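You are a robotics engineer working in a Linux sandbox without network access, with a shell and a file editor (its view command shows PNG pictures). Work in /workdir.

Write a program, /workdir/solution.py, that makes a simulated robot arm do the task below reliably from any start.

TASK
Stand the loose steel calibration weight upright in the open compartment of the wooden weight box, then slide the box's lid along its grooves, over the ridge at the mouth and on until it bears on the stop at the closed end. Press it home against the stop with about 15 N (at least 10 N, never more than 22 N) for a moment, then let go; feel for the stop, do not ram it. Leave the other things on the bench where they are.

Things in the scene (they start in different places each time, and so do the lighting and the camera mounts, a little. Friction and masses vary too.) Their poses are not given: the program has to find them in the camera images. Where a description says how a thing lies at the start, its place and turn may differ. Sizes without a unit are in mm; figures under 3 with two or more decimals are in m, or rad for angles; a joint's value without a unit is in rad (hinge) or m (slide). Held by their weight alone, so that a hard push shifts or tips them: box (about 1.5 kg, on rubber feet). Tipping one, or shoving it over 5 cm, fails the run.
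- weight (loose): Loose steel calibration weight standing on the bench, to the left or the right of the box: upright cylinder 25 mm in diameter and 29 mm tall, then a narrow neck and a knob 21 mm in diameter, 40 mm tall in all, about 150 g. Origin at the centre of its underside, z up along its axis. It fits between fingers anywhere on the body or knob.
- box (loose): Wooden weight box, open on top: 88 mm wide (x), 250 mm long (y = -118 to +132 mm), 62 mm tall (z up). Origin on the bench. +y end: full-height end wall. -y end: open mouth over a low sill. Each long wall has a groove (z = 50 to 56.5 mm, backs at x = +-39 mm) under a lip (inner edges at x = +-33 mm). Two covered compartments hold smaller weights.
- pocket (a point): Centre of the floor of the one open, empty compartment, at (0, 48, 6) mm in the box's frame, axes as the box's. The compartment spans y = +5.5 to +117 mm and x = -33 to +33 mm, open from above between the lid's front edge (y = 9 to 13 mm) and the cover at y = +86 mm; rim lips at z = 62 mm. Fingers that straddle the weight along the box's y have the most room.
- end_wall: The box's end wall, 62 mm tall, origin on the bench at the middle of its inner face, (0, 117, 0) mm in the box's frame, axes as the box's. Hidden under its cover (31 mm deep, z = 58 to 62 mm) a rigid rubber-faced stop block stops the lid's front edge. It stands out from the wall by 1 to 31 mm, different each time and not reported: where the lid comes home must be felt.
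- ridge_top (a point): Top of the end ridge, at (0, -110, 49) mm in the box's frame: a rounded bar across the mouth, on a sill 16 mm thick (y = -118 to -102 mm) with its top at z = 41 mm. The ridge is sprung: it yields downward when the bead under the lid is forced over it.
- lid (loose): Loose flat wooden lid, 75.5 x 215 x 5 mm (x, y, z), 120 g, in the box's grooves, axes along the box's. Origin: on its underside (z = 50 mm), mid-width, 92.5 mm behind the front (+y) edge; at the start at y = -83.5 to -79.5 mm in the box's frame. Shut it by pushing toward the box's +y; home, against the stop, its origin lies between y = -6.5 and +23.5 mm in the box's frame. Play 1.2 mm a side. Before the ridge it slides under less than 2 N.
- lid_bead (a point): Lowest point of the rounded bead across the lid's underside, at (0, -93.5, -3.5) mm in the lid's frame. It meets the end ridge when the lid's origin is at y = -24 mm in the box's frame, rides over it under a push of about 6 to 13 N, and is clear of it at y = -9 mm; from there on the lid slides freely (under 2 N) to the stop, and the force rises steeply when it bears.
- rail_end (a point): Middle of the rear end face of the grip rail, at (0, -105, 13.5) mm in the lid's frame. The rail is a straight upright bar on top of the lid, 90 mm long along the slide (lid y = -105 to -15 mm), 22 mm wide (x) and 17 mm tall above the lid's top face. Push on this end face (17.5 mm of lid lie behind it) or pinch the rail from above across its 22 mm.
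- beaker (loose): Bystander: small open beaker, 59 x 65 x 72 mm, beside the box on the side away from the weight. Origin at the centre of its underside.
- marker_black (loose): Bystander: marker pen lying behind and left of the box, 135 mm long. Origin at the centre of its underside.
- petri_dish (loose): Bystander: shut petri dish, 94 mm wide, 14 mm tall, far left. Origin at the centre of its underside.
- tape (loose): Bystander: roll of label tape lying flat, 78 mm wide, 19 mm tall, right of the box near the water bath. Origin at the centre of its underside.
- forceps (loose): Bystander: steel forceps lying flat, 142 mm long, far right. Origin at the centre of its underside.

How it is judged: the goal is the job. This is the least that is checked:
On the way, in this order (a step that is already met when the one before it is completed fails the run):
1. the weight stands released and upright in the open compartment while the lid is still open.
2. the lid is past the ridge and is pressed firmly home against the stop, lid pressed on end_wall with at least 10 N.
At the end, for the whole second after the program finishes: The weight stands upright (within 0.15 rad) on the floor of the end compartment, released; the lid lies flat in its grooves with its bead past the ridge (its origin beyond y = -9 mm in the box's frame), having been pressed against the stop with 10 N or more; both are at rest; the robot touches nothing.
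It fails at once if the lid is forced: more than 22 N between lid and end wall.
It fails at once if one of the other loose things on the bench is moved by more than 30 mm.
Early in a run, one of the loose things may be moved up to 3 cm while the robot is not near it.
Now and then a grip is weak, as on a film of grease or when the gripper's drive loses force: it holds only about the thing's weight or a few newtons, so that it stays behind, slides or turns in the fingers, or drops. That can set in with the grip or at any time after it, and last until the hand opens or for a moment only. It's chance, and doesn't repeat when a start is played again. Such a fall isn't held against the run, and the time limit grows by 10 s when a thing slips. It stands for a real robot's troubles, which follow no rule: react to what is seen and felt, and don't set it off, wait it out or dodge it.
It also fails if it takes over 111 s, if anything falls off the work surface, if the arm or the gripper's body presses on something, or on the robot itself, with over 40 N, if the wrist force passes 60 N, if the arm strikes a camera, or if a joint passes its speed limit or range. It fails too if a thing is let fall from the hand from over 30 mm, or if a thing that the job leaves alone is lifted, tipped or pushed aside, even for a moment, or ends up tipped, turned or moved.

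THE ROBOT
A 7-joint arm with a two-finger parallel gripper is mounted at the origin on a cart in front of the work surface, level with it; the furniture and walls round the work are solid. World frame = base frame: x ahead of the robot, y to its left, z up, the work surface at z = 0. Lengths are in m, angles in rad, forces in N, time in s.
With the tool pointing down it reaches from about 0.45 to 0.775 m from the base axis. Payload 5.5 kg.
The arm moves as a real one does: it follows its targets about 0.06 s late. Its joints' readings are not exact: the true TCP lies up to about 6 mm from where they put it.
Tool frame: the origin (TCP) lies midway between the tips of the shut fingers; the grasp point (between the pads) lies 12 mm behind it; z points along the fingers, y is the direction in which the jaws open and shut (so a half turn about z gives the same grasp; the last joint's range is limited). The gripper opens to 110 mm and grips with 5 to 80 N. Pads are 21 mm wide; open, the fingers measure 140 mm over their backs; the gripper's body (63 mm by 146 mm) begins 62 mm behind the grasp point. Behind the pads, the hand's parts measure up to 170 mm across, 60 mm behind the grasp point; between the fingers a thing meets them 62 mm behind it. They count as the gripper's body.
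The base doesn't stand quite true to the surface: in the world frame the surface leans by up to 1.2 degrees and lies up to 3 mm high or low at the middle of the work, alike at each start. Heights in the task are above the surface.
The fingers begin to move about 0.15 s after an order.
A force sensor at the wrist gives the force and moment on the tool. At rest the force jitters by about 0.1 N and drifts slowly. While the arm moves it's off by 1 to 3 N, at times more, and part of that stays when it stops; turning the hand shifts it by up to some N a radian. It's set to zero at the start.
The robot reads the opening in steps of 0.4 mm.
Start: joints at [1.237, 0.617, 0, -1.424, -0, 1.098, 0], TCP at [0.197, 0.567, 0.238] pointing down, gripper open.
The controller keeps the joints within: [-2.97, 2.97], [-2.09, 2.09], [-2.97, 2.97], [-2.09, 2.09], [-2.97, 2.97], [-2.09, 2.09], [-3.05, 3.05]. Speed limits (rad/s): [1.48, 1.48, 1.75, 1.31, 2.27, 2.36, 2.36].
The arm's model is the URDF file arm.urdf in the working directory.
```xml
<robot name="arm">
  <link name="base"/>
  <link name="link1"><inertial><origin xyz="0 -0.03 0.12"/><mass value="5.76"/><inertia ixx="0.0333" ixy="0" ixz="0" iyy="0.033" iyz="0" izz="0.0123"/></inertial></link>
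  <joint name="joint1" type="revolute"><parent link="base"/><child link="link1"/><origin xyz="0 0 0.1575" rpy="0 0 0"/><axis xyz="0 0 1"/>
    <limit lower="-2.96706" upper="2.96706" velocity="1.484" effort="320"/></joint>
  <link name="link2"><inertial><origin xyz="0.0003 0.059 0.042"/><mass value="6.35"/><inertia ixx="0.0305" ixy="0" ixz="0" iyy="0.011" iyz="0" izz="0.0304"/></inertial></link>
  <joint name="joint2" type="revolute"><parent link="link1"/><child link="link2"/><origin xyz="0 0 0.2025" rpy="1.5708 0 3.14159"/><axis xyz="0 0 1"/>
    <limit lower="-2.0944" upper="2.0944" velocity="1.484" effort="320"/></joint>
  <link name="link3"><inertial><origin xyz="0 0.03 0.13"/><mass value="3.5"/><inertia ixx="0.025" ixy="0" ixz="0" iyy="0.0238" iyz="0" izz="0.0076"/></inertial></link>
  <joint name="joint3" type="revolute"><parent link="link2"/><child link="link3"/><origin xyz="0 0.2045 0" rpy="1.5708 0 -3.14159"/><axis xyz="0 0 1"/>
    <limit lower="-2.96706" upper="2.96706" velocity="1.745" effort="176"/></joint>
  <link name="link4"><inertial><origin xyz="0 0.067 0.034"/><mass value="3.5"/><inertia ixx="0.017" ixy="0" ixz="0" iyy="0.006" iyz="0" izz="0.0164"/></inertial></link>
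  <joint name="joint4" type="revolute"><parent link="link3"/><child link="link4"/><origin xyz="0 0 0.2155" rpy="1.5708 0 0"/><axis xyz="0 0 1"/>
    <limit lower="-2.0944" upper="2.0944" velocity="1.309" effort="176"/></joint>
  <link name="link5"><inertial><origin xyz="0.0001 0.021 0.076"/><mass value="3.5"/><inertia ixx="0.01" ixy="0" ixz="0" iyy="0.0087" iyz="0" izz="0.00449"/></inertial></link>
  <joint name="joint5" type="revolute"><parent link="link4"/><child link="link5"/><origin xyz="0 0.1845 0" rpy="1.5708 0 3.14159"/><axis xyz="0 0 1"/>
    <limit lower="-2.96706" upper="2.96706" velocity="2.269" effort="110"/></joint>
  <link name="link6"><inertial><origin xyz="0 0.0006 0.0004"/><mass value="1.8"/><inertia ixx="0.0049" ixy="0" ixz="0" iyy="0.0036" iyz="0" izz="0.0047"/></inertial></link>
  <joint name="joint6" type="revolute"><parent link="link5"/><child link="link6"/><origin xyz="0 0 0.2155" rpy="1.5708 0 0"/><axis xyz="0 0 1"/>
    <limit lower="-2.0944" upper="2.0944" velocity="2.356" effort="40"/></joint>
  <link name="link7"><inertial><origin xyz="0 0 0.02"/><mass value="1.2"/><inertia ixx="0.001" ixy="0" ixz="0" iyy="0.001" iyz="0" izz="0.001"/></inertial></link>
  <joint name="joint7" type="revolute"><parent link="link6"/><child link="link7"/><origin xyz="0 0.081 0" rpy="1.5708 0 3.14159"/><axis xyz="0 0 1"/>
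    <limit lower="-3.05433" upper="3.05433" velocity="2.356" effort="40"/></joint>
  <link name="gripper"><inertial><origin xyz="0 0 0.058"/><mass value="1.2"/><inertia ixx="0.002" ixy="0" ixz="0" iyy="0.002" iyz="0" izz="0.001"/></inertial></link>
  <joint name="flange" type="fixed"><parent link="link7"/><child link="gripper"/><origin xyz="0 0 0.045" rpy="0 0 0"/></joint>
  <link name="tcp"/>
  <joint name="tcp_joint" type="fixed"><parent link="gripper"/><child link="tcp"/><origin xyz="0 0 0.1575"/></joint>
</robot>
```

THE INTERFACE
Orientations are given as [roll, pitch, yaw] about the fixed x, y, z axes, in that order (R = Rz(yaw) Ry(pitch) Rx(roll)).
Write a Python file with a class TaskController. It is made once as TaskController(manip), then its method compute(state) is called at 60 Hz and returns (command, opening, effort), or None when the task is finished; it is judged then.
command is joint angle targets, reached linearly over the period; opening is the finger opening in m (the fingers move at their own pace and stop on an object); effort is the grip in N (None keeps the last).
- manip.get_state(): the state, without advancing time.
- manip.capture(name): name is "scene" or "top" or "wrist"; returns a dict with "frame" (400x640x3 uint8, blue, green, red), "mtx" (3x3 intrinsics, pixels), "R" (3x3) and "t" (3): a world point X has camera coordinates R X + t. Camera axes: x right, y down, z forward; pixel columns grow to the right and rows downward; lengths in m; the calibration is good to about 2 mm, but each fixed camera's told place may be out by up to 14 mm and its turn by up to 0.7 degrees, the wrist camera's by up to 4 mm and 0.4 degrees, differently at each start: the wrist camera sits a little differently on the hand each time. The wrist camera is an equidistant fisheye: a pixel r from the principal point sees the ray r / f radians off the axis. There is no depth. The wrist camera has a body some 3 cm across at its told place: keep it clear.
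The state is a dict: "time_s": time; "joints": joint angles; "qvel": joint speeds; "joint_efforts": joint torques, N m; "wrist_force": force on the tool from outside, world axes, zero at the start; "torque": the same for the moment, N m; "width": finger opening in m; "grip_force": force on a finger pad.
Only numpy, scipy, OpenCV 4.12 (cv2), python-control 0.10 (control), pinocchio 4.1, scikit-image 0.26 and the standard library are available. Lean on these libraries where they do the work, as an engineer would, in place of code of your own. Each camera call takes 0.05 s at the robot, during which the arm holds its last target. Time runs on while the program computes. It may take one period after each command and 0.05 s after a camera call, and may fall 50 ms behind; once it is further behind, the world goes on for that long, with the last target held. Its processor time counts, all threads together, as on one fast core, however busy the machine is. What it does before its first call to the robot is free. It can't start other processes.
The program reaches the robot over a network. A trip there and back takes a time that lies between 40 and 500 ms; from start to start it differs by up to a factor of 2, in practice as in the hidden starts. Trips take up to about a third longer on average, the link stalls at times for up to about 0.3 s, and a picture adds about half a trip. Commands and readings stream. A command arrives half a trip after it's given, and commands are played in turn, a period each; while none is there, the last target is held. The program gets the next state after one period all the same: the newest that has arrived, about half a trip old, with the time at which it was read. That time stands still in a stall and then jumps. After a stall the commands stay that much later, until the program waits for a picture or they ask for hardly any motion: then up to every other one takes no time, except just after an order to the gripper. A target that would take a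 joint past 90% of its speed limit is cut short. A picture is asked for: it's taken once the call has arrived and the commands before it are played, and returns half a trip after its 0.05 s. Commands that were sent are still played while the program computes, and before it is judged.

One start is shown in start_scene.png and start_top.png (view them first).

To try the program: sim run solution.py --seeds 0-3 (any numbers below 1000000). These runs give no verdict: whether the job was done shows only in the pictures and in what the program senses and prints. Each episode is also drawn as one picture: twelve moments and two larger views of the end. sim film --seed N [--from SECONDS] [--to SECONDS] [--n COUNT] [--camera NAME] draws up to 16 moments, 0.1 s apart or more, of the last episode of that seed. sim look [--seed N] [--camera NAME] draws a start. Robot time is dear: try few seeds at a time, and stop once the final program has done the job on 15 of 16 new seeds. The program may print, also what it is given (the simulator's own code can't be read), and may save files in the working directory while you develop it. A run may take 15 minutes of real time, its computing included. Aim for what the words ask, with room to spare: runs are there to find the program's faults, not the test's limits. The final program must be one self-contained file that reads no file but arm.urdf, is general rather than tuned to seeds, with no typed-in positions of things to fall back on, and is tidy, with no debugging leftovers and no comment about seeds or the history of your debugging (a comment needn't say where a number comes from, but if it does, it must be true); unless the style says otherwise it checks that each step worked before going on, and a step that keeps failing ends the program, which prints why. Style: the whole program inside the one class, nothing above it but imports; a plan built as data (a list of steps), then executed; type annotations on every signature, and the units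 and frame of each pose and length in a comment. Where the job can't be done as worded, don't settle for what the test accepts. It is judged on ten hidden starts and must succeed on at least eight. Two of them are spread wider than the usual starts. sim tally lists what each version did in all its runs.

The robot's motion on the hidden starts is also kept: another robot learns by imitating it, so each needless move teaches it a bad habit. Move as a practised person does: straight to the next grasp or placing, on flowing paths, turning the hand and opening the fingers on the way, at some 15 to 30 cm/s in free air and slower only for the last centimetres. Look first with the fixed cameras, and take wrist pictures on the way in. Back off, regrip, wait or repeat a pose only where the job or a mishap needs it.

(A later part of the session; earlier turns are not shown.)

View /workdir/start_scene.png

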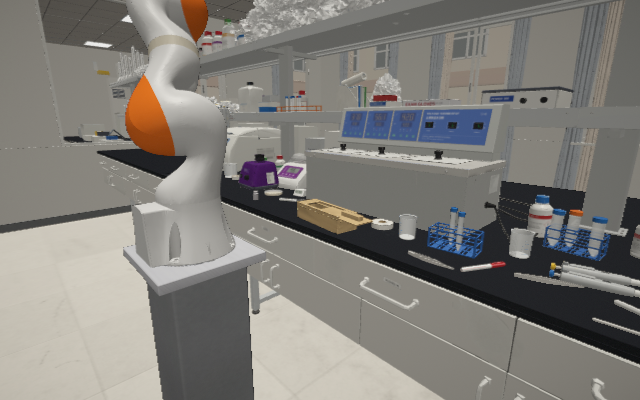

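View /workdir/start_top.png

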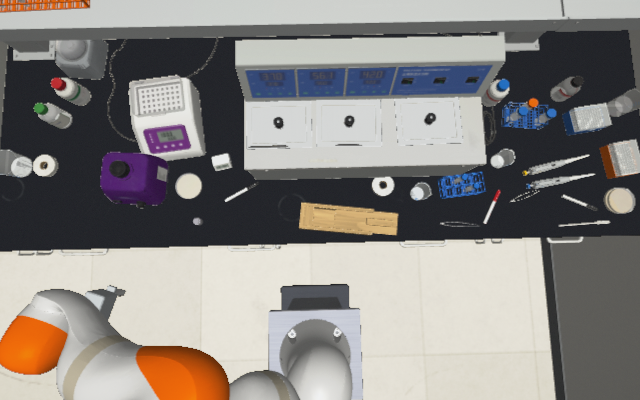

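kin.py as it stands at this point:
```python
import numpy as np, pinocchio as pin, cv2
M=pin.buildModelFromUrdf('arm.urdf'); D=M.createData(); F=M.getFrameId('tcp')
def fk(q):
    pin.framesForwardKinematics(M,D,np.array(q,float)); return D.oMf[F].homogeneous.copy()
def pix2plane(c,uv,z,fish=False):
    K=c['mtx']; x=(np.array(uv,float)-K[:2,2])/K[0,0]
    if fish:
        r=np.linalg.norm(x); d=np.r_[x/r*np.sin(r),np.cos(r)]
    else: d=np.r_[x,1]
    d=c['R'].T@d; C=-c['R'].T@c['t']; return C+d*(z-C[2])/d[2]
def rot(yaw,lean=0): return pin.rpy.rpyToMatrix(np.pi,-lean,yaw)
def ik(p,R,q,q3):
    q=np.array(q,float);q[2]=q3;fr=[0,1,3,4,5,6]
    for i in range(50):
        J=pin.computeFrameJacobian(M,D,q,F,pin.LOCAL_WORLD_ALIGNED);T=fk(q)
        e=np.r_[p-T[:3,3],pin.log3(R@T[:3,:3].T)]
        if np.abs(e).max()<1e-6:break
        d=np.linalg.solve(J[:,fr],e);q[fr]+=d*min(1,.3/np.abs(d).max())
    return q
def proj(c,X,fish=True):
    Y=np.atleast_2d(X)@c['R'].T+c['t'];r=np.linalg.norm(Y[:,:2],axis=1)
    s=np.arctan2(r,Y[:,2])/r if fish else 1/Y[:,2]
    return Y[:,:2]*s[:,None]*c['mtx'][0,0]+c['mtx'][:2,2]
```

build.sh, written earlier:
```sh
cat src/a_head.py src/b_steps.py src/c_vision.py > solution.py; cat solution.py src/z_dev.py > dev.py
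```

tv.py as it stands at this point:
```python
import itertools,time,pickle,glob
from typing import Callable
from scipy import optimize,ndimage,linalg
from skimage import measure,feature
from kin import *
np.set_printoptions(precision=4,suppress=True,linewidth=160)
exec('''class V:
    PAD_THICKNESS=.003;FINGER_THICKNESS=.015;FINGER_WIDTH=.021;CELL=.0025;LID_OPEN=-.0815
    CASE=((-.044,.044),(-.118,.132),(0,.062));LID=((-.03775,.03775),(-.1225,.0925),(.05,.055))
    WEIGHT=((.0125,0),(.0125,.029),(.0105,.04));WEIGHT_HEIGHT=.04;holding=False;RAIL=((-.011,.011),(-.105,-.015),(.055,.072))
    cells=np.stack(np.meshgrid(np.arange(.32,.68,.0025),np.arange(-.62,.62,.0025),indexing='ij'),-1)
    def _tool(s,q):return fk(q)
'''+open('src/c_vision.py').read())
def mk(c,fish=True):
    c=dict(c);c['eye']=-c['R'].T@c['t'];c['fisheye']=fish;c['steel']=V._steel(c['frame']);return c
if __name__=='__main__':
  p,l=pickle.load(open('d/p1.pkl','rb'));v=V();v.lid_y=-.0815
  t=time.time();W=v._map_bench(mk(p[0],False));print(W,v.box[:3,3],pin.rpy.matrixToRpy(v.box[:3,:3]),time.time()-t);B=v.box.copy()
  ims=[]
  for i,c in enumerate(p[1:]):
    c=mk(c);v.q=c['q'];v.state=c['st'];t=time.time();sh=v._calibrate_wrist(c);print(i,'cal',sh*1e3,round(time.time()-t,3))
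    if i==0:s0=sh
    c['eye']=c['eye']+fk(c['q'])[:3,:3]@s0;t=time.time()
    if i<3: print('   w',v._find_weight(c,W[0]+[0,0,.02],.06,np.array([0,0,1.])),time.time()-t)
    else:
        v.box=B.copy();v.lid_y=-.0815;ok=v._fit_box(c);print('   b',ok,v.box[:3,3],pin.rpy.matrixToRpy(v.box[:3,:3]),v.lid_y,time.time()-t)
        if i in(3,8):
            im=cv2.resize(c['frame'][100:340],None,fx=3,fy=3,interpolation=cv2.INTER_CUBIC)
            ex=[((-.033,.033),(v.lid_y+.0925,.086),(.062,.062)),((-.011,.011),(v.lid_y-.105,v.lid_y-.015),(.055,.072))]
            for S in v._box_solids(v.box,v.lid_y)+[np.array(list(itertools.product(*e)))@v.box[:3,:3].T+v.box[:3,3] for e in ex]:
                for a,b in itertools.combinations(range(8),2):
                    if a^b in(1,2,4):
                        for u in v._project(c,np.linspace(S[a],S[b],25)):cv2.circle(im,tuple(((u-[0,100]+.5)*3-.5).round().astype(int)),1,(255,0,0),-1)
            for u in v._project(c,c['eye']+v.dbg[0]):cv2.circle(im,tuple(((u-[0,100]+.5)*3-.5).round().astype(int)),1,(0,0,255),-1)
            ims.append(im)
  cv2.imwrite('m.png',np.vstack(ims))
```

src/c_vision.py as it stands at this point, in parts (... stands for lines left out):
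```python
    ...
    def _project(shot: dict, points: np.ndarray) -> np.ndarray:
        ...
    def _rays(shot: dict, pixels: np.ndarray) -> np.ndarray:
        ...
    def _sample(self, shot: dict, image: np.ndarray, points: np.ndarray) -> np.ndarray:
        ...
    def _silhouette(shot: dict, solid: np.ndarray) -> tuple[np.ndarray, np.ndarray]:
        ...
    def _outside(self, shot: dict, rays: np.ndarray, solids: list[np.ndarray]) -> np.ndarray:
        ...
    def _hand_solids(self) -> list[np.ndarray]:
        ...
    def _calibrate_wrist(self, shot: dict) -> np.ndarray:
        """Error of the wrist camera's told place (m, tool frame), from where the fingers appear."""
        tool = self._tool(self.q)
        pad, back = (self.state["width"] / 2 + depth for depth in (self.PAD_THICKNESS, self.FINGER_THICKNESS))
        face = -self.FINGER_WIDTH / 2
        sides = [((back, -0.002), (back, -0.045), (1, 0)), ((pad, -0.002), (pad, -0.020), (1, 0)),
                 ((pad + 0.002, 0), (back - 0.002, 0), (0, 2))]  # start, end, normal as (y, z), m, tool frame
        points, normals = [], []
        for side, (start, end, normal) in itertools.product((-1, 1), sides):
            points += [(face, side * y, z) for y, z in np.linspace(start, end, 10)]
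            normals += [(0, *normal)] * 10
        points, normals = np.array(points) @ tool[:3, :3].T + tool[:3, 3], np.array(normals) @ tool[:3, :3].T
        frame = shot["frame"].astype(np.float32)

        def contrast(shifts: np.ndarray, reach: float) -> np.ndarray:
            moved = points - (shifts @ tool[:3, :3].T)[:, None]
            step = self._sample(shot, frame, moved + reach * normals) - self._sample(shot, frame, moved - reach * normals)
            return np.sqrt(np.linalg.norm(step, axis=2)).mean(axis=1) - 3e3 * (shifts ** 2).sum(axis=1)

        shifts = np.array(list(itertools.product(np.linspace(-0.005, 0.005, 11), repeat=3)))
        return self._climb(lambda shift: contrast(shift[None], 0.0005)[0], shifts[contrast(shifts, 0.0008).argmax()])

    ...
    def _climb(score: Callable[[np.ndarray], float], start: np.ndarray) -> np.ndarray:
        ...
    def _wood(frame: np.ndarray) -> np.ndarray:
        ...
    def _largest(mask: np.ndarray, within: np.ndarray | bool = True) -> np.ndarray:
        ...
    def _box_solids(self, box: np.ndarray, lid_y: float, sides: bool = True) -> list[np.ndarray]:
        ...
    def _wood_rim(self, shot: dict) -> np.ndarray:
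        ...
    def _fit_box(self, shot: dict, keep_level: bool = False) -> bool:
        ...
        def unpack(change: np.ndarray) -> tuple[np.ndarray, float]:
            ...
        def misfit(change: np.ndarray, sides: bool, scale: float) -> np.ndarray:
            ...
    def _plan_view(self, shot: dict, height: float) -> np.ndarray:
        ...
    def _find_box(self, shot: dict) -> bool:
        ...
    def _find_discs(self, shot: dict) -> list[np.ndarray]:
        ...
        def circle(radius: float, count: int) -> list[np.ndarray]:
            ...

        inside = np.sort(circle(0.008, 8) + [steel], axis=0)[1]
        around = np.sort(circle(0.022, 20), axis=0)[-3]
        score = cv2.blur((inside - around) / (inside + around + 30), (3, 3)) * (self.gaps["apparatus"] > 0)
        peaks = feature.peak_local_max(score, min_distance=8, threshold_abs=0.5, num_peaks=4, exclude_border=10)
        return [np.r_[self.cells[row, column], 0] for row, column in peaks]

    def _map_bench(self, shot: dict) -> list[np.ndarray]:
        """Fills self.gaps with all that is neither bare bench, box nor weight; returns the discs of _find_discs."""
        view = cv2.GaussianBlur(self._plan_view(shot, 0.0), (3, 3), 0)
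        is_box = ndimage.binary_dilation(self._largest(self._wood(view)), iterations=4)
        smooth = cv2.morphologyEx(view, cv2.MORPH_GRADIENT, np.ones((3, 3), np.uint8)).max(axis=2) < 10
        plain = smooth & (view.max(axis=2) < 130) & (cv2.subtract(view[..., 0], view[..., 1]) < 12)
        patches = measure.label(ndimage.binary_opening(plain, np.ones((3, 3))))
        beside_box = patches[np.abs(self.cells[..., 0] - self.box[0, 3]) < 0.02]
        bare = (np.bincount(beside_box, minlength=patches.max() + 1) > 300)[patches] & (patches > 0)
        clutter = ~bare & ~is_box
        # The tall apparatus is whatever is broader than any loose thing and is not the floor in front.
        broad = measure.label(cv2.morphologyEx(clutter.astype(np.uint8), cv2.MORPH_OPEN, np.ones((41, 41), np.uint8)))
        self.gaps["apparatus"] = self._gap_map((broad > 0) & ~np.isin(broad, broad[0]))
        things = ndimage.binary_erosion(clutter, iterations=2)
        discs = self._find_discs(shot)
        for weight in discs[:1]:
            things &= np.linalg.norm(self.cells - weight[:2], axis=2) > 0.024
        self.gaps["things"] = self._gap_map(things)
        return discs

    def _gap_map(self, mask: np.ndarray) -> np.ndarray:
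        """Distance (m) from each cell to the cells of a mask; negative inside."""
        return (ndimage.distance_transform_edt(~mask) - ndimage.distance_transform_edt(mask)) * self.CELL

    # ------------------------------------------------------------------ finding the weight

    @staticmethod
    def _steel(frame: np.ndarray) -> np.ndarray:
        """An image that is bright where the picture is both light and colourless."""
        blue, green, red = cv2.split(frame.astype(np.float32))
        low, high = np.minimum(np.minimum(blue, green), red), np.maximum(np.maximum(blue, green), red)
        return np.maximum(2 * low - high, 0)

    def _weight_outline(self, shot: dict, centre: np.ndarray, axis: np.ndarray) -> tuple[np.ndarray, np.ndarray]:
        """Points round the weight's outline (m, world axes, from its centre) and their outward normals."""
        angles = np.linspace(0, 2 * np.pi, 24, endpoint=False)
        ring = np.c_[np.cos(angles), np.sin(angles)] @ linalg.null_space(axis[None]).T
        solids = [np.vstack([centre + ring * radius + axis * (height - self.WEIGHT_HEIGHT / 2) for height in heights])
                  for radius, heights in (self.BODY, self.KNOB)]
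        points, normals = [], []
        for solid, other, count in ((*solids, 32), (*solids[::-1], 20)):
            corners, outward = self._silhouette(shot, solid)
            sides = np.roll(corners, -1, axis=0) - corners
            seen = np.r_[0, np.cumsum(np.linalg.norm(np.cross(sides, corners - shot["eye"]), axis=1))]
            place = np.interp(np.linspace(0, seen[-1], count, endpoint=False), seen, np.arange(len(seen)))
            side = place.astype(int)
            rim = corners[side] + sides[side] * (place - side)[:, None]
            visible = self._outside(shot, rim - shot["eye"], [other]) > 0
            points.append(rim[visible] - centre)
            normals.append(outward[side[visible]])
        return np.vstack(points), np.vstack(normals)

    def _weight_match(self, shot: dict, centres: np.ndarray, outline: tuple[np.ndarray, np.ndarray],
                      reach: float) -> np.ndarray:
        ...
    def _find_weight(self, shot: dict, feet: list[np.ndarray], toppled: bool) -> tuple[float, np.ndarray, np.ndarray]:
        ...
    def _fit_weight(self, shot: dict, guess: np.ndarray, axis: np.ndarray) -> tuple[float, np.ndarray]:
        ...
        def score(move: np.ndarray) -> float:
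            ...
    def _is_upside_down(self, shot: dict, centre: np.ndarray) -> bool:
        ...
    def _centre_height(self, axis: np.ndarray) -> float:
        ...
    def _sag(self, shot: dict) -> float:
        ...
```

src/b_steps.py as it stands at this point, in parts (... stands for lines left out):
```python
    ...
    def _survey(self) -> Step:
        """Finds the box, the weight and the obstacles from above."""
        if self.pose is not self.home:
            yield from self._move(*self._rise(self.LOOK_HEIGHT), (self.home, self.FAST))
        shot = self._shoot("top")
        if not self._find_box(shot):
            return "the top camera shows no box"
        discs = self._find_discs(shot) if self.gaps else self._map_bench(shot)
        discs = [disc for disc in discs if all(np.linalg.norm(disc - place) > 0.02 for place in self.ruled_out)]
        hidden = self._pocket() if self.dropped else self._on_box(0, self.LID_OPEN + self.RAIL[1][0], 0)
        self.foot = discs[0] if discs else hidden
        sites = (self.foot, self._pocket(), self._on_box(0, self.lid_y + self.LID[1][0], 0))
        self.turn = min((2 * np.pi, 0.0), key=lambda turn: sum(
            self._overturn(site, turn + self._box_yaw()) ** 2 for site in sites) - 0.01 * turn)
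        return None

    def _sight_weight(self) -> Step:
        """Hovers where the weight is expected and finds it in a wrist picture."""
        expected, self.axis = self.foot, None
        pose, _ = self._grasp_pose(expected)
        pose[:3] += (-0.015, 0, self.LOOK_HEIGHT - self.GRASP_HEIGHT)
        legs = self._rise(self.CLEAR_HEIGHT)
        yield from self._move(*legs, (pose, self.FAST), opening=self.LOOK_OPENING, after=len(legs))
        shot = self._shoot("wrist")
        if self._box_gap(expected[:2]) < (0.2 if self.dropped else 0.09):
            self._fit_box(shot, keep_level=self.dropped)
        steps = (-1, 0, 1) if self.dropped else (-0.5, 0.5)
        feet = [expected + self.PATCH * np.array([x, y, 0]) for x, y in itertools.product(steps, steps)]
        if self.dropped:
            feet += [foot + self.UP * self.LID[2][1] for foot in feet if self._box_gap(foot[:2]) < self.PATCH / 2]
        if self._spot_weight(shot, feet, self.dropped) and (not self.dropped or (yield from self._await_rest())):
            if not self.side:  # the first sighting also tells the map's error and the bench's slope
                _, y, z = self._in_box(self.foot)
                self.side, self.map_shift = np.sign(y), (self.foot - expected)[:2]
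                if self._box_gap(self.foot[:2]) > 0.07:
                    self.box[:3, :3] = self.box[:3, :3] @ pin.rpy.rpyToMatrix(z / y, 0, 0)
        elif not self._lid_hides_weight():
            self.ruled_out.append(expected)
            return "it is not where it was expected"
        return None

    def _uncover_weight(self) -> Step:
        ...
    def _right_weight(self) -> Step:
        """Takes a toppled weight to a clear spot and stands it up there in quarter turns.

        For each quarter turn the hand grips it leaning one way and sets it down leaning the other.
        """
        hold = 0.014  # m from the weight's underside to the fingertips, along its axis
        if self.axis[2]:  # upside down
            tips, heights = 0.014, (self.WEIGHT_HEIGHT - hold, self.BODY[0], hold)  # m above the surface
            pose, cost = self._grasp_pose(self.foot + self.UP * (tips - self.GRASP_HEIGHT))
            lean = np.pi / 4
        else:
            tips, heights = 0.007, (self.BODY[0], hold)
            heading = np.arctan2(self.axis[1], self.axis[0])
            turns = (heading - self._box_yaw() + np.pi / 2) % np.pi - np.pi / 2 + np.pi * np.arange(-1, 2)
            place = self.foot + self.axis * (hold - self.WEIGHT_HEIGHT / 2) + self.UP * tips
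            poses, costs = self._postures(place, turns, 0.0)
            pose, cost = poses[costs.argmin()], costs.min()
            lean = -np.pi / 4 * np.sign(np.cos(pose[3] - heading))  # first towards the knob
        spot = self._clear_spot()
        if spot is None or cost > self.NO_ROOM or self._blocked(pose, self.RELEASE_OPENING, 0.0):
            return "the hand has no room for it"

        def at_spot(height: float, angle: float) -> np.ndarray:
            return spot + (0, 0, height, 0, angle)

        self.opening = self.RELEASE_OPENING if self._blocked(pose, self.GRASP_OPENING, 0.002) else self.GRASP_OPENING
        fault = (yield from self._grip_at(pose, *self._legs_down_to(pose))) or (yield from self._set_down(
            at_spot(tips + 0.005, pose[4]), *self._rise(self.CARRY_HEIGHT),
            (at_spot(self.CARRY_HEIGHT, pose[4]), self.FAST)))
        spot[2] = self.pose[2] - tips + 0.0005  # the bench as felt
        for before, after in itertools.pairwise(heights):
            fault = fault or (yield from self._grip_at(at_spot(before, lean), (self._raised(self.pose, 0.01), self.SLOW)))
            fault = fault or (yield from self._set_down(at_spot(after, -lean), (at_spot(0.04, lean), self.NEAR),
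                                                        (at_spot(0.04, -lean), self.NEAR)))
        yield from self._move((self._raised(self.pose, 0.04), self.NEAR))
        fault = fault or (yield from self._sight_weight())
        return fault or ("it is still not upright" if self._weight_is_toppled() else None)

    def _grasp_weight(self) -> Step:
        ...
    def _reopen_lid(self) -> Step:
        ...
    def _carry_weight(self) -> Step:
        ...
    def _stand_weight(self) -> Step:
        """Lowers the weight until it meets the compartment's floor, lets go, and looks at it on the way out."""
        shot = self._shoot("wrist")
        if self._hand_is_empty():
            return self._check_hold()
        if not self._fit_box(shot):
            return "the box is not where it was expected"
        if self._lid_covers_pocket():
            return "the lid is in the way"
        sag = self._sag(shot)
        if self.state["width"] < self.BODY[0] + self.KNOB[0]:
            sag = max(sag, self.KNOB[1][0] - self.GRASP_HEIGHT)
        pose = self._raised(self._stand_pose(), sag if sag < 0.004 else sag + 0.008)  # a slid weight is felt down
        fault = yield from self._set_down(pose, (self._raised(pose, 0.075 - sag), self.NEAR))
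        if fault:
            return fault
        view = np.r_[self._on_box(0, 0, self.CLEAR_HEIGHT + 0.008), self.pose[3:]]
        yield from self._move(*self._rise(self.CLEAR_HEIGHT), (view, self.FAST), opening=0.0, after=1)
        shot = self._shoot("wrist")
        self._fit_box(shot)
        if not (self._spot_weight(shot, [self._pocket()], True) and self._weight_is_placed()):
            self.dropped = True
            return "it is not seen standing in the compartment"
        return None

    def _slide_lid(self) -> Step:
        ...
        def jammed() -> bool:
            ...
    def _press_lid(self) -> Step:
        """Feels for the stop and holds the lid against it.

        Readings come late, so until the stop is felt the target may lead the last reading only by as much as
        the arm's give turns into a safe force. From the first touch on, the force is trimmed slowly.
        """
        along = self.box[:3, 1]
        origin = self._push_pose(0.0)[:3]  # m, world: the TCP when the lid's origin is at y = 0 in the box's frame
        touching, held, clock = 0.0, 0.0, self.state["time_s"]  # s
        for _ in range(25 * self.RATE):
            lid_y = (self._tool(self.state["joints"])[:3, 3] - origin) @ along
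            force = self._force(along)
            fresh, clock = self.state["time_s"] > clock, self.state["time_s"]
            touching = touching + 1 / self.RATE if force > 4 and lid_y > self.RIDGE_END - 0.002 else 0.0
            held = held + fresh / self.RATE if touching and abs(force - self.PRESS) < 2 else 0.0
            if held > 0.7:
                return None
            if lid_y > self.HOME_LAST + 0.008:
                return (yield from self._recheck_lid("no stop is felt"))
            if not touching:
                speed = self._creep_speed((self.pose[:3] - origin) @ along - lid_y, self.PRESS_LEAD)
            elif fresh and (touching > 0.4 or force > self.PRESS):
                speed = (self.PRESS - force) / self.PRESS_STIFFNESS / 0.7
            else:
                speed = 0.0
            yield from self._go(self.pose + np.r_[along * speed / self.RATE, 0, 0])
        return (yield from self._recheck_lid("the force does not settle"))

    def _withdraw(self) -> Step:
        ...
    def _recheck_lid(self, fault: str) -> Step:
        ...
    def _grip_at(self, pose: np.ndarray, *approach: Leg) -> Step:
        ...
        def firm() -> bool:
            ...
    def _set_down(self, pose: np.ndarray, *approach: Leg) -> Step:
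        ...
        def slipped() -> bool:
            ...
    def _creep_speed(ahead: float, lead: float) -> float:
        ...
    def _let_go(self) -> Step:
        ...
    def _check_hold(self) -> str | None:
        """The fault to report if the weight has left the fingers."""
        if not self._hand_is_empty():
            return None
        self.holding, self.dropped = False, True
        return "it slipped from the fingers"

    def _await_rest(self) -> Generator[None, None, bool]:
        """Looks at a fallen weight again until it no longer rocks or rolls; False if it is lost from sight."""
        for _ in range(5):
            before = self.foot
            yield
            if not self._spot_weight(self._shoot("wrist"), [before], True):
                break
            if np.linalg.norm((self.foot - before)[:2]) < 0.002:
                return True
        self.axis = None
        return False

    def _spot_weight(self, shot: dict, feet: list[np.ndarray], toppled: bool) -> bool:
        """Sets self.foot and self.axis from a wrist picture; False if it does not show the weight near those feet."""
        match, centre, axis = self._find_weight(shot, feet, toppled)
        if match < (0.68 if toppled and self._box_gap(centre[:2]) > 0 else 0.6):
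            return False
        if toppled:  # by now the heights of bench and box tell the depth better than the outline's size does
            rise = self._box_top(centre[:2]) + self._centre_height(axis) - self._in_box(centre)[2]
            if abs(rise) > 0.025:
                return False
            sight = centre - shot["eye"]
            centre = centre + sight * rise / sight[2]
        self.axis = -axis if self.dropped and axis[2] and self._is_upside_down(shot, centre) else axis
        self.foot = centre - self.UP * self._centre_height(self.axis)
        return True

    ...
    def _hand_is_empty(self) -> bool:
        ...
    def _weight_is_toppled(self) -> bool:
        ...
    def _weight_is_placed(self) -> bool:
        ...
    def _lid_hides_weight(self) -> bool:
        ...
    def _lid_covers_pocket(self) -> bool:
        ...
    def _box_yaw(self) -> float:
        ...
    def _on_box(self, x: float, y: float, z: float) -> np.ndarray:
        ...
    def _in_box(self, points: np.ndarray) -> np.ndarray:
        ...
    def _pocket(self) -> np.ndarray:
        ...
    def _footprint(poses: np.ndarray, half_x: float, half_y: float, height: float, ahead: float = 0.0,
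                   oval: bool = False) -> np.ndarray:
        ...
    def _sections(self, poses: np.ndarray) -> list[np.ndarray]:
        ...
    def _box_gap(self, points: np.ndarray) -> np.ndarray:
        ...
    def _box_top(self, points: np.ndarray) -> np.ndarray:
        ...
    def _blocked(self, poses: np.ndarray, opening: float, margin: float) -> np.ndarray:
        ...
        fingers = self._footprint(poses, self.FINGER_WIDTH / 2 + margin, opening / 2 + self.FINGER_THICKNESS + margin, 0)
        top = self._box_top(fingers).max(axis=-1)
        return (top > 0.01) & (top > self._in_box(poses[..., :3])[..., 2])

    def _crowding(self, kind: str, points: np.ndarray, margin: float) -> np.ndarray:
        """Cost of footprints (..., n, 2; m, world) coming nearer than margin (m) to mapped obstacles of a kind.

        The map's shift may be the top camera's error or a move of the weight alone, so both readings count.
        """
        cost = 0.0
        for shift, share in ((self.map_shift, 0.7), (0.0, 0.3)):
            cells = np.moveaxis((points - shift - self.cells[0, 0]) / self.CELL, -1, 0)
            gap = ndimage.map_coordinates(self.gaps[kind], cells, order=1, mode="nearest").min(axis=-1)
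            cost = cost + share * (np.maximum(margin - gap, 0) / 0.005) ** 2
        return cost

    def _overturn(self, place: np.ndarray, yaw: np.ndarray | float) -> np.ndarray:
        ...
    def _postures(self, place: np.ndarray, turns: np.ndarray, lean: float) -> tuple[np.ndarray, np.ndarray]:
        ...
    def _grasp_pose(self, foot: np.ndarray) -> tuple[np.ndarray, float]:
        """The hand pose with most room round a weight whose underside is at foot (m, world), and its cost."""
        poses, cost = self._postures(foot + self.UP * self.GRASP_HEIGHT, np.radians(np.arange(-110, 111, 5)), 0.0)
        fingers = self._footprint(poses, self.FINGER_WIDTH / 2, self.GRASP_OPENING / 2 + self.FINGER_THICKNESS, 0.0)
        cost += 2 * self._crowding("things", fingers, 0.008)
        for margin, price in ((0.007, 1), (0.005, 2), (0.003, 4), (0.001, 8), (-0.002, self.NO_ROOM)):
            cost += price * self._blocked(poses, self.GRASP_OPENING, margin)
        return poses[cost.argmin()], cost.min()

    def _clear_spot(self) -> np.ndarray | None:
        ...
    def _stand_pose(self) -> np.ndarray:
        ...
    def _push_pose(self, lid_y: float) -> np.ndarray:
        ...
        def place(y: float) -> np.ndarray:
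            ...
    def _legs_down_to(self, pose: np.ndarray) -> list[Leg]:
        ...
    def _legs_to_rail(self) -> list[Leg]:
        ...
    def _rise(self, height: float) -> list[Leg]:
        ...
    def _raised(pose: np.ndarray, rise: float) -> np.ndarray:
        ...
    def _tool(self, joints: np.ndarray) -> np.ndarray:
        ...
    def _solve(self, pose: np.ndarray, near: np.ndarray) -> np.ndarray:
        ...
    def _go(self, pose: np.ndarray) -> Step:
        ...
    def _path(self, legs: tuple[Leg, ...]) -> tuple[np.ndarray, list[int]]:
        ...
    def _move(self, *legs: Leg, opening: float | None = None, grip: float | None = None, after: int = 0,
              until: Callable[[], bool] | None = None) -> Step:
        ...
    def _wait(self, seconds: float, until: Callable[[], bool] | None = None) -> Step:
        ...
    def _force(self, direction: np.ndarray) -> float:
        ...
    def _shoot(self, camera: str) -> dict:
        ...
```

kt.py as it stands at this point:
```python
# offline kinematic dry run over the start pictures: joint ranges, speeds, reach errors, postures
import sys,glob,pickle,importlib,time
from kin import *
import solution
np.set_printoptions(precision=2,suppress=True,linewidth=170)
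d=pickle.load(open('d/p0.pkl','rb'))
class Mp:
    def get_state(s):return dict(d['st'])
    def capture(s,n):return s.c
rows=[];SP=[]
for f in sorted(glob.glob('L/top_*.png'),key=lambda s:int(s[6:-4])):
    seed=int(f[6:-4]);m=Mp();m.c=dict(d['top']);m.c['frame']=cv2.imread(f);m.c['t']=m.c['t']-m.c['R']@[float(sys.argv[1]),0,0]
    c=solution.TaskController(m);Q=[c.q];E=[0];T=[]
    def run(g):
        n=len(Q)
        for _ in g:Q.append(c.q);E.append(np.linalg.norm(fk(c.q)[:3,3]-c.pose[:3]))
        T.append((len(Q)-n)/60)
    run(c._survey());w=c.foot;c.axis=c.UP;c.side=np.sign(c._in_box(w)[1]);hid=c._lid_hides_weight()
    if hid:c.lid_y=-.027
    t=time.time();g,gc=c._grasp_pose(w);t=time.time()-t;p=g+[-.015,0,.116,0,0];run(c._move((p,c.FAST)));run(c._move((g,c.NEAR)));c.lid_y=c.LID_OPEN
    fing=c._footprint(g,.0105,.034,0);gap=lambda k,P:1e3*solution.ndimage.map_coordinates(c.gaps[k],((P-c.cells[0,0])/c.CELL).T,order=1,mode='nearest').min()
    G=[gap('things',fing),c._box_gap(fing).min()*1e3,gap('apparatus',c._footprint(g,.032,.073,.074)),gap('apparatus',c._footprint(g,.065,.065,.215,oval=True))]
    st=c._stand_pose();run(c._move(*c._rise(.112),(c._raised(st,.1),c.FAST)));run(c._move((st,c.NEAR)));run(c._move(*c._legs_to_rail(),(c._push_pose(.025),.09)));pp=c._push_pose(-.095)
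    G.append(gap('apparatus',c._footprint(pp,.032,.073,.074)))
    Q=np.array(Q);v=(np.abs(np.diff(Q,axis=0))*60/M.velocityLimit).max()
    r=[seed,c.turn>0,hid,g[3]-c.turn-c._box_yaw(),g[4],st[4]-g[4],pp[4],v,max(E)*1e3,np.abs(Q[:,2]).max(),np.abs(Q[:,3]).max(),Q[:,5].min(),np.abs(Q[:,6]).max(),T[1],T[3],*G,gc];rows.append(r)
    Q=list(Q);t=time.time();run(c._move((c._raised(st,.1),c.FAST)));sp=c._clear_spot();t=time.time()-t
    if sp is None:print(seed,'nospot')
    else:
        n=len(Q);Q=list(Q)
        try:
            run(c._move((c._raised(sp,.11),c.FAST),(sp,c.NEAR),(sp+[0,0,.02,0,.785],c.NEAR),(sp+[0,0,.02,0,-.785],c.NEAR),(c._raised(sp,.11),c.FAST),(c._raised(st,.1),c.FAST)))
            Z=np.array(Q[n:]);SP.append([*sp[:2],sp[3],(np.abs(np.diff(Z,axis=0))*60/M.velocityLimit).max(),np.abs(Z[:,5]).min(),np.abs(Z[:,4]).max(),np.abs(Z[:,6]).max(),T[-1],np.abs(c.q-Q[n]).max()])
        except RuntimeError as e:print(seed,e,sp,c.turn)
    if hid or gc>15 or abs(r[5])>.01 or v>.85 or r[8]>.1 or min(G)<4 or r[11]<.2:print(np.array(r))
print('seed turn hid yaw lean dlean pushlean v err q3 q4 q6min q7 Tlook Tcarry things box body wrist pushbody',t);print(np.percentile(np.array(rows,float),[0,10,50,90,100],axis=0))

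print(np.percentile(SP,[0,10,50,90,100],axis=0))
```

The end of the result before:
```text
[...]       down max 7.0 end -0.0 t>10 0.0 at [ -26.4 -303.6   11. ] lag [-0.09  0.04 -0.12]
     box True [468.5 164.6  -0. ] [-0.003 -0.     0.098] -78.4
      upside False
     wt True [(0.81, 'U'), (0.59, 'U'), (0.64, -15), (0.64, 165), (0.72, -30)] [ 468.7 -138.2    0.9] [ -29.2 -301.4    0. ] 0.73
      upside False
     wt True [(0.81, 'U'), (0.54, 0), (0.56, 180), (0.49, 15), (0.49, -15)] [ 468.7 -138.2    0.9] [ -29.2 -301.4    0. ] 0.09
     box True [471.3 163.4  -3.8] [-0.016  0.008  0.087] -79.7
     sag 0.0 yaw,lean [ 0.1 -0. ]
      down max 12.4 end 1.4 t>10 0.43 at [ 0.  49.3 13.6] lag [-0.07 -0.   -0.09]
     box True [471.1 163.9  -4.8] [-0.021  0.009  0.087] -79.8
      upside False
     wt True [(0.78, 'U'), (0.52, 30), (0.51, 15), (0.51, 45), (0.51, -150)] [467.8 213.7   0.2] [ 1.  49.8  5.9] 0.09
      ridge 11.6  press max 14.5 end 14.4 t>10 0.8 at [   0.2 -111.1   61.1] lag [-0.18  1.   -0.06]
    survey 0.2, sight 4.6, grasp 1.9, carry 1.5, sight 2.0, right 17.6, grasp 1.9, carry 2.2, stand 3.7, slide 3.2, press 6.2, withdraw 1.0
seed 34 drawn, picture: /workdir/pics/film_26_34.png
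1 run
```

```bash
cd /workdir; python - <<'E'
def rep(start,end,new):
    global s
    a=s.index(start);b=s.index(end,a) if end else len(s);s=s[:a]+new+s[b:]
def sub(a,b):
    global s
    assert a in s,a
    s=s.replace(a,b)
s=open('src/c_vision.py').read()
rep('    def _map_bench','    def _gap_map','''    def _bare_and_box(self, shot: dict, height: float) -> tuple[np.ndarray, np.ndarray]:
        """Which cells, at a height in m, look like bare bench (dark, even and colourless), and which like the box."""
        view = cv2.GaussianBlur(self._plan_view(shot, height), (3, 3), 0)
        even = cv2.morphologyEx(view, cv2.MORPH_GRADIENT, np.ones((3, 3), np.uint8)).max(axis=2) < 10
        bare = even & (view.max(axis=2) < 130) & (cv2.subtract(view[..., 0], view[..., 1]) < 12)
        wood = self._largest(self._wood(view), self._box_gap(self.cells) < 0)
        return ndimage.binary_opening(bare, np.ones((3, 3))), ndimage.binary_dilation(wood, iterations=4)

    def _map_bench(self, shot: dict) -> list[np.ndarray]:
        """Maps from a top picture all that is neither bare bench, box nor weight; returns the discs it shows."""
        bare, is_box = self._bare_and_box(shot, 0.0)
        patches = measure.label(bare)
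        in_line_with_box = patches[np.abs(self.cells[..., 0] - self.box[0, 3]) < 0.02]
        bare &= (np.bincount(in_line_with_box, minlength=patches.max() + 1) > 300)[patches]
        clutter = ~bare & ~is_box
        # The tall apparatus is whatever is broader than any loose thing and is not the floor in front.
        broad = measure.label(cv2.morphologyEx(clutter.astype(np.uint8), cv2.MORPH_OPEN, np.ones((41, 41), np.uint8)))
        self.gaps["apparatus"] = self._gap_map((broad > 0) & ~np.isin(broad, broad[0]))
        things = ndimage.binary_erosion(clutter, iterations=2)
        discs = self._find_discs(shot)
        for foot in discs[:1]:
            seen_at = shot["eye"] + (foot - shot["eye"]) / (1 - self.WEIGHT_HEIGHT / 2 / shot["eye"][2])
            things &= np.linalg.norm(self.cells - seen_at[:2], axis=2) > 0.026
        self.gaps["things"] = self._gap_map(things)
        return discs

    def _map_neighbours(self, shot: dict) -> None:
        """Maps what a wrist picture shows lying round the sighted weight."""
        height = self.foot[2] + 0.006
        bare, is_box = self._bare_and_box(shot, height)
        things = ndimage.binary_erosion(~bare & ~is_box)
        things &= np.linalg.norm(self.cells - self.foot[:2], axis=2) < 0.07
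        rays = np.c_[self.cells[things], np.full(things.sum(), height)] - shot["eye"]
        rays /= np.linalg.norm(rays, axis=1, keepdims=True)
        solids = self._weight_solids(self.foot + self.UP * self._centre_height(self.axis), self.axis)
        things[things.copy()] = self._outside(shot, rays, solids + self._hand_solids()) > 8
        things[0, 0] = True  # an empty mask has no distances
        self.gaps["neighbours"] = self._gap_map(things)

''')
rep('    def _weight_outline','        points, normals = [], []\n        for solid, other','''    def _weight_solids(self, centre: np.ndarray, axis: np.ndarray) -> list[np.ndarray]:
        """Points (m, world) on the rims of the weight's body and of its knob."""
        angles = np.linspace(0, 2 * np.pi, 24, endpoint=False)
        ring = np.c_[np.cos(angles), np.sin(angles)] @ linalg.null_space(axis[None]).T
        return [np.vstack([centre + ring * radius + axis * (height - self.WEIGHT_HEIGHT / 2) for height in heights])
                for radius, heights in (self.BODY, self.KNOB)]

    def _weight_outline(self, shot: dict, centre: np.ndarray, axis: np.ndarray) -> tuple[np.ndarray, np.ndarray]:
        """Points round the weight's outline (m, world axes, from its centre) and their outward normals."""
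        solids = self._weight_solids(centre, axis)
''')
open('src/c_vision.py','w').write(s)

s=open('src/b_steps.py').read()
rep("        if self._spot_weight(shot, feet, self.dropped) and","        return None",'''        if self._spot_weight(shot, feet, self.dropped) and self.dropped:
            shot = yield from self._await_rest()
        if self.axis is not None:
            self._map_neighbours(shot)
            if not self.side:
                self._learn_from_first_sighting(expected)
        elif not self._lid_hides_weight():
            self.ruled_out.append(expected)
            return "it is not where it was expected"
''')
rep("    def _await_rest","    def _spot_weight",'''    def _learn_from_first_sighting(self, expected: np.ndarray) -> None:
        """Takes the map's error and the bench's level from the weight, which the map had at expected (m, world)."""
        _, y, z = self._in_box(self.foot)
        self.side, self.map_shift = np.sign(y), (self.foot - expected)[:2]
        # The bench's height under the box, its slope and the sighting share the difference by their variances.
        height, slope, sighting = 0.0025 ** 2, 0.012 ** 2, 0.002 ** 2
        gain = z / (height + slope * y ** 2 + sighting)
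        self.box = self.box @ pin.SE3(pin.rpy.rpyToMatrix(gain * slope * y, 0, 0), self.UP * gain * height).homogeneous

    def _await_rest(self) -> Generator[None, None, dict]:
        """Looks at a fallen weight until it no longer rocks or rolls; returns the last picture."""
        for _ in range(5):
            before = self.foot
            yield
            shot = self._shoot("wrist")
            if not self._spot_weight(shot, [before], True):
                break
            if np.linalg.norm((self.foot - before)[:2]) < 0.002:
                return shot
        self.axis = None
        return shot

''')
sub("tips, heights = 0.007,","tips, heights = 0.008,")
sub('''self._crowding("things", fingers, 0.008)''','''self._crowding("things" if self.axis is None else "neighbours", fingers, 0.008)''')
sub('''        The map's shift may be the top camera's error or a move of the weight alone, so both readings count.''','''        The top map's shift may be that camera's error or a move of the weight alone, so both readings count.''')
sub("in ((self.map_shift, 0.7), (0.0, 0.3)):",'in ((0.0, 1.0),) if kind == "neighbours" else ((self.map_shift, 0.7), (0.0, 0.3)):')
sub('''            if held > 0.7:
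''','''            if held > 0.7:
                print(f"The lid is home at y = {lid_y * 1e3:.0f} mm in the box's frame, pressed with {force:.1f} N.")
''')
sub('''            return "it is not seen standing in the compartment"
''','''            return "it is not seen standing in the compartment"
        print("The weight stands in the compartment.")
''')
open('src/b_steps.py','w').write(s)
s=open('kt.py').read()
sub("c.axis=c.UP;","c.axis=c.UP;c.gaps['neighbours']=c.gaps['things'];")
open('kt.py','w').write(s)
E
sh build.sh; python kt.py 0.022 | tail -28 | cut -c1-165; cat > rn.py <<'E'
import sys,pickle,glob,time,solution,itertools
from kin import *
d=pickle.load(open('d/p0.pkl','rb'))
class Mp:
    def get_state(s):return dict(d['st'])
ims=[]
for f in [0,1,2,3,4,5,6,8,9,10,11,14,18,21,22,23]:
    c=solution.TaskController(Mp());P,L=pickle.load(open(f'd/r{f:03d}.pkl','rb'));t=P[0];t['steel']=c._steel(t['frame']);c._find_box(t);e=c._map_bench(t)[0];p=P[1]
    p['steel']=c._steel(p['frame']);c.q,c.state,c.pose=p['q'],p['st'],p['pose'];c.turn=2*np.pi*(p['pose'][3]>3);h=c._grasp_pose(e)[0]
    if c._box_gap(e[:2])<.09:c._fit_box(p)
    c._spot_weight(p,[e+.07*np.array([x,y,0]) for x,y in itertools.product((-.5,.5),repeat=2)],False);t0=time.time();c._map_neighbours(p);t0=time.time()-t0;c._learn_from_first_sighting(e)
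    g,cost=c._grasp_pose(c.foot);im=c._plan_view(p,c.foot[2]+.006);im[c.gaps['neighbours']<0,2]=255
    i,j=((c.foot[:2]-c.cells[0,0])/c.CELL).astype(int);im=cv2.resize(np.pad(im,((40,40),(40,40),(0,0)))[i:i+80,j:j+80],None,fx=5,fy=5,interpolation=0)
    for q in c._footprint(g,.0105,.034,0):cv2.circle(im,tuple((((q-c.cells[0,0])/c.CELL-[i-40,j-40]+.5)*5)[::-1].astype(int)),2,(0,255,0),-1)
    ims.append(cv2.putText(im,f'{f} c{cost:.1f} {h[3]:.2f}>{g[3]:.2f} {t0:.3f} r{pin.rpy.matrixToRpy(c.box[:3,:3])[0]:.3f}',(5,15),0,.55,(0,255,255),1))
cv2.imwrite('m.png',np.vstack([np.hstack(ims[i:i+4]) for i in range(0,16,4)]))
E
python rn.py
```

View /workdir/m.png

```text
[  3.     0.     0.     0.     0.15  -0.06  -0.     0.73   0.     0.42   2.06   0.38   2.86   3.8    2.32  15.58  95.35  21.25  12.89 115.76   0.67]
[ 10.     0.     0.    -0.26   0.24  -0.    -0.     0.72   0.     0.72   2.04   0.46   2.87   3.92   2.42  23.03 141.23  -6.21  27.11 102.96  15.06]
[ 17.     0.     1.     1.05  -0.    -0.    -0.     0.76   0.     0.37   2.05   0.52   2.89   3.58   1.95  29.06 -31.15  86.26  99.72 111.27   1.1 ]
30 nospot
[110.     1.     0.    -0.17  -0.     0.03  -0.     0.72   0.     0.43   1.82   0.57   2.87   1.67   1.82  35.84 123.91  11.96  22.25  44.09   0.03]
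[111.     0.     0.    -0.7    0.18  -0.12  -0.     0.54   0.     0.26   2.05   0.32   2.84   4.15   2.22  25.87  72.16  10.61  16.74  69.42   1.54]
[112.     0.     1.     1.05  -0.    -0.    -0.     0.76   0.     0.71   2.06   0.44   2.94   3.42   2.1   24.68 -31.15  93.03 101.39 122.89   1.1 ]
[121.     0.     1.     0.    -0.    -0.    -0.     0.73   0.     0.37   2.05   0.46   2.88   3.5    1.9   66.49 -27.03 102.97  75.04 105.56   0.  ]
[134.     0.     0.    -0.17   0.15  -0.12  -0.     0.71   0.     0.27   2.06   0.38   2.85   4.22   2.63  25.53 182.94  15.25  12.11  66.57   0.71]
[143.     0.     0.    -0.61   0.24  -0.09  -0.     0.72   0.     0.4    2.05   0.33   2.82   4.05   2.57  25.49 168.68   2.6   22.81  82.24   5.64]
163 nospot
[163.     0.     1.    -1.05  -0.    -0.    -0.     0.73   0.     0.68   2.05   0.42   2.99   3.82   1.78  64.85 -31.15  19.37  30.73  40.12   1.1 ]
190 nospot
[196.     0.     0.    -0.26   0.24  -0.09   0.06   0.77   0.     0.87   2.05   0.3    3.04   2.58   1.63  31.01  90.08  -1.39  27.68  18.14  11.83]
[197.     1.     0.     0.79   0.06  -0.    -0.     0.78   0.     0.7    1.86   0.47   2.99   2.52   1.47  26.61   0.01  15.05  28.91  40.9    0.72]
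seed turn hid yaw lean dlean pushlean v err q3 q4 q6min q7 Tlook Tcarry things box body wrist pushbody 0.06413078308105469
[[  0.     0.     0.    -1.05  -0.18  -0.12  -0.06   0.54   0.     0.08   1.74   0.27   2.79   1.58   1.32   6.68 -31.15  -6.21  10.49  11.95   0.  ]
 [ 15.6    0.     0.    -0.17  -0.    -0.    -0.     0.7    0.     0.36   1.86   0.41   2.85   1.75   1.58  14.75  34.85  15.15  12.89  23.47   0.  ]
 [141.     0.     0.     0.    -0.    -0.    -0.     0.72   0.     0.68   2.04   0.51   2.91   2.6    2.22  33.08 144.86  59.04  48.33  80.41   0.  ]
 [203.4    1.     0.     0.     0.15  -0.     0.06   0.76   0.     0.87   2.05   0.59   3.03   4.19   2.97  58.88 306.72 113.25 112.51 126.21   0.71]
 [219.     1.     1.     1.05   0.24   0.03   0.09   0.79   0.     1.06   2.07   0.64   3.04   4.4    3.35  71.19 378.13 162.99 167.52 140.56  15.06]]
[[ 0.43 -0.44  1.22  0.63  0.3   1.02  2.54  6.23  0.  ]
 [ 0.43 -0.34  1.3   0.74  0.42  1.12  2.66  6.87  0.  ]
 [ 0.47  0.16  3.17  0.75  0.5   1.2   2.86  7.7   0.  ]
 [ 0.49  0.36  4.86  0.76  0.59  1.45  2.94  9.55  0.  ]
 [ 0.53  0.46  5.12  0.79  0.73  2.    3.    9.92  0.  ]]
```

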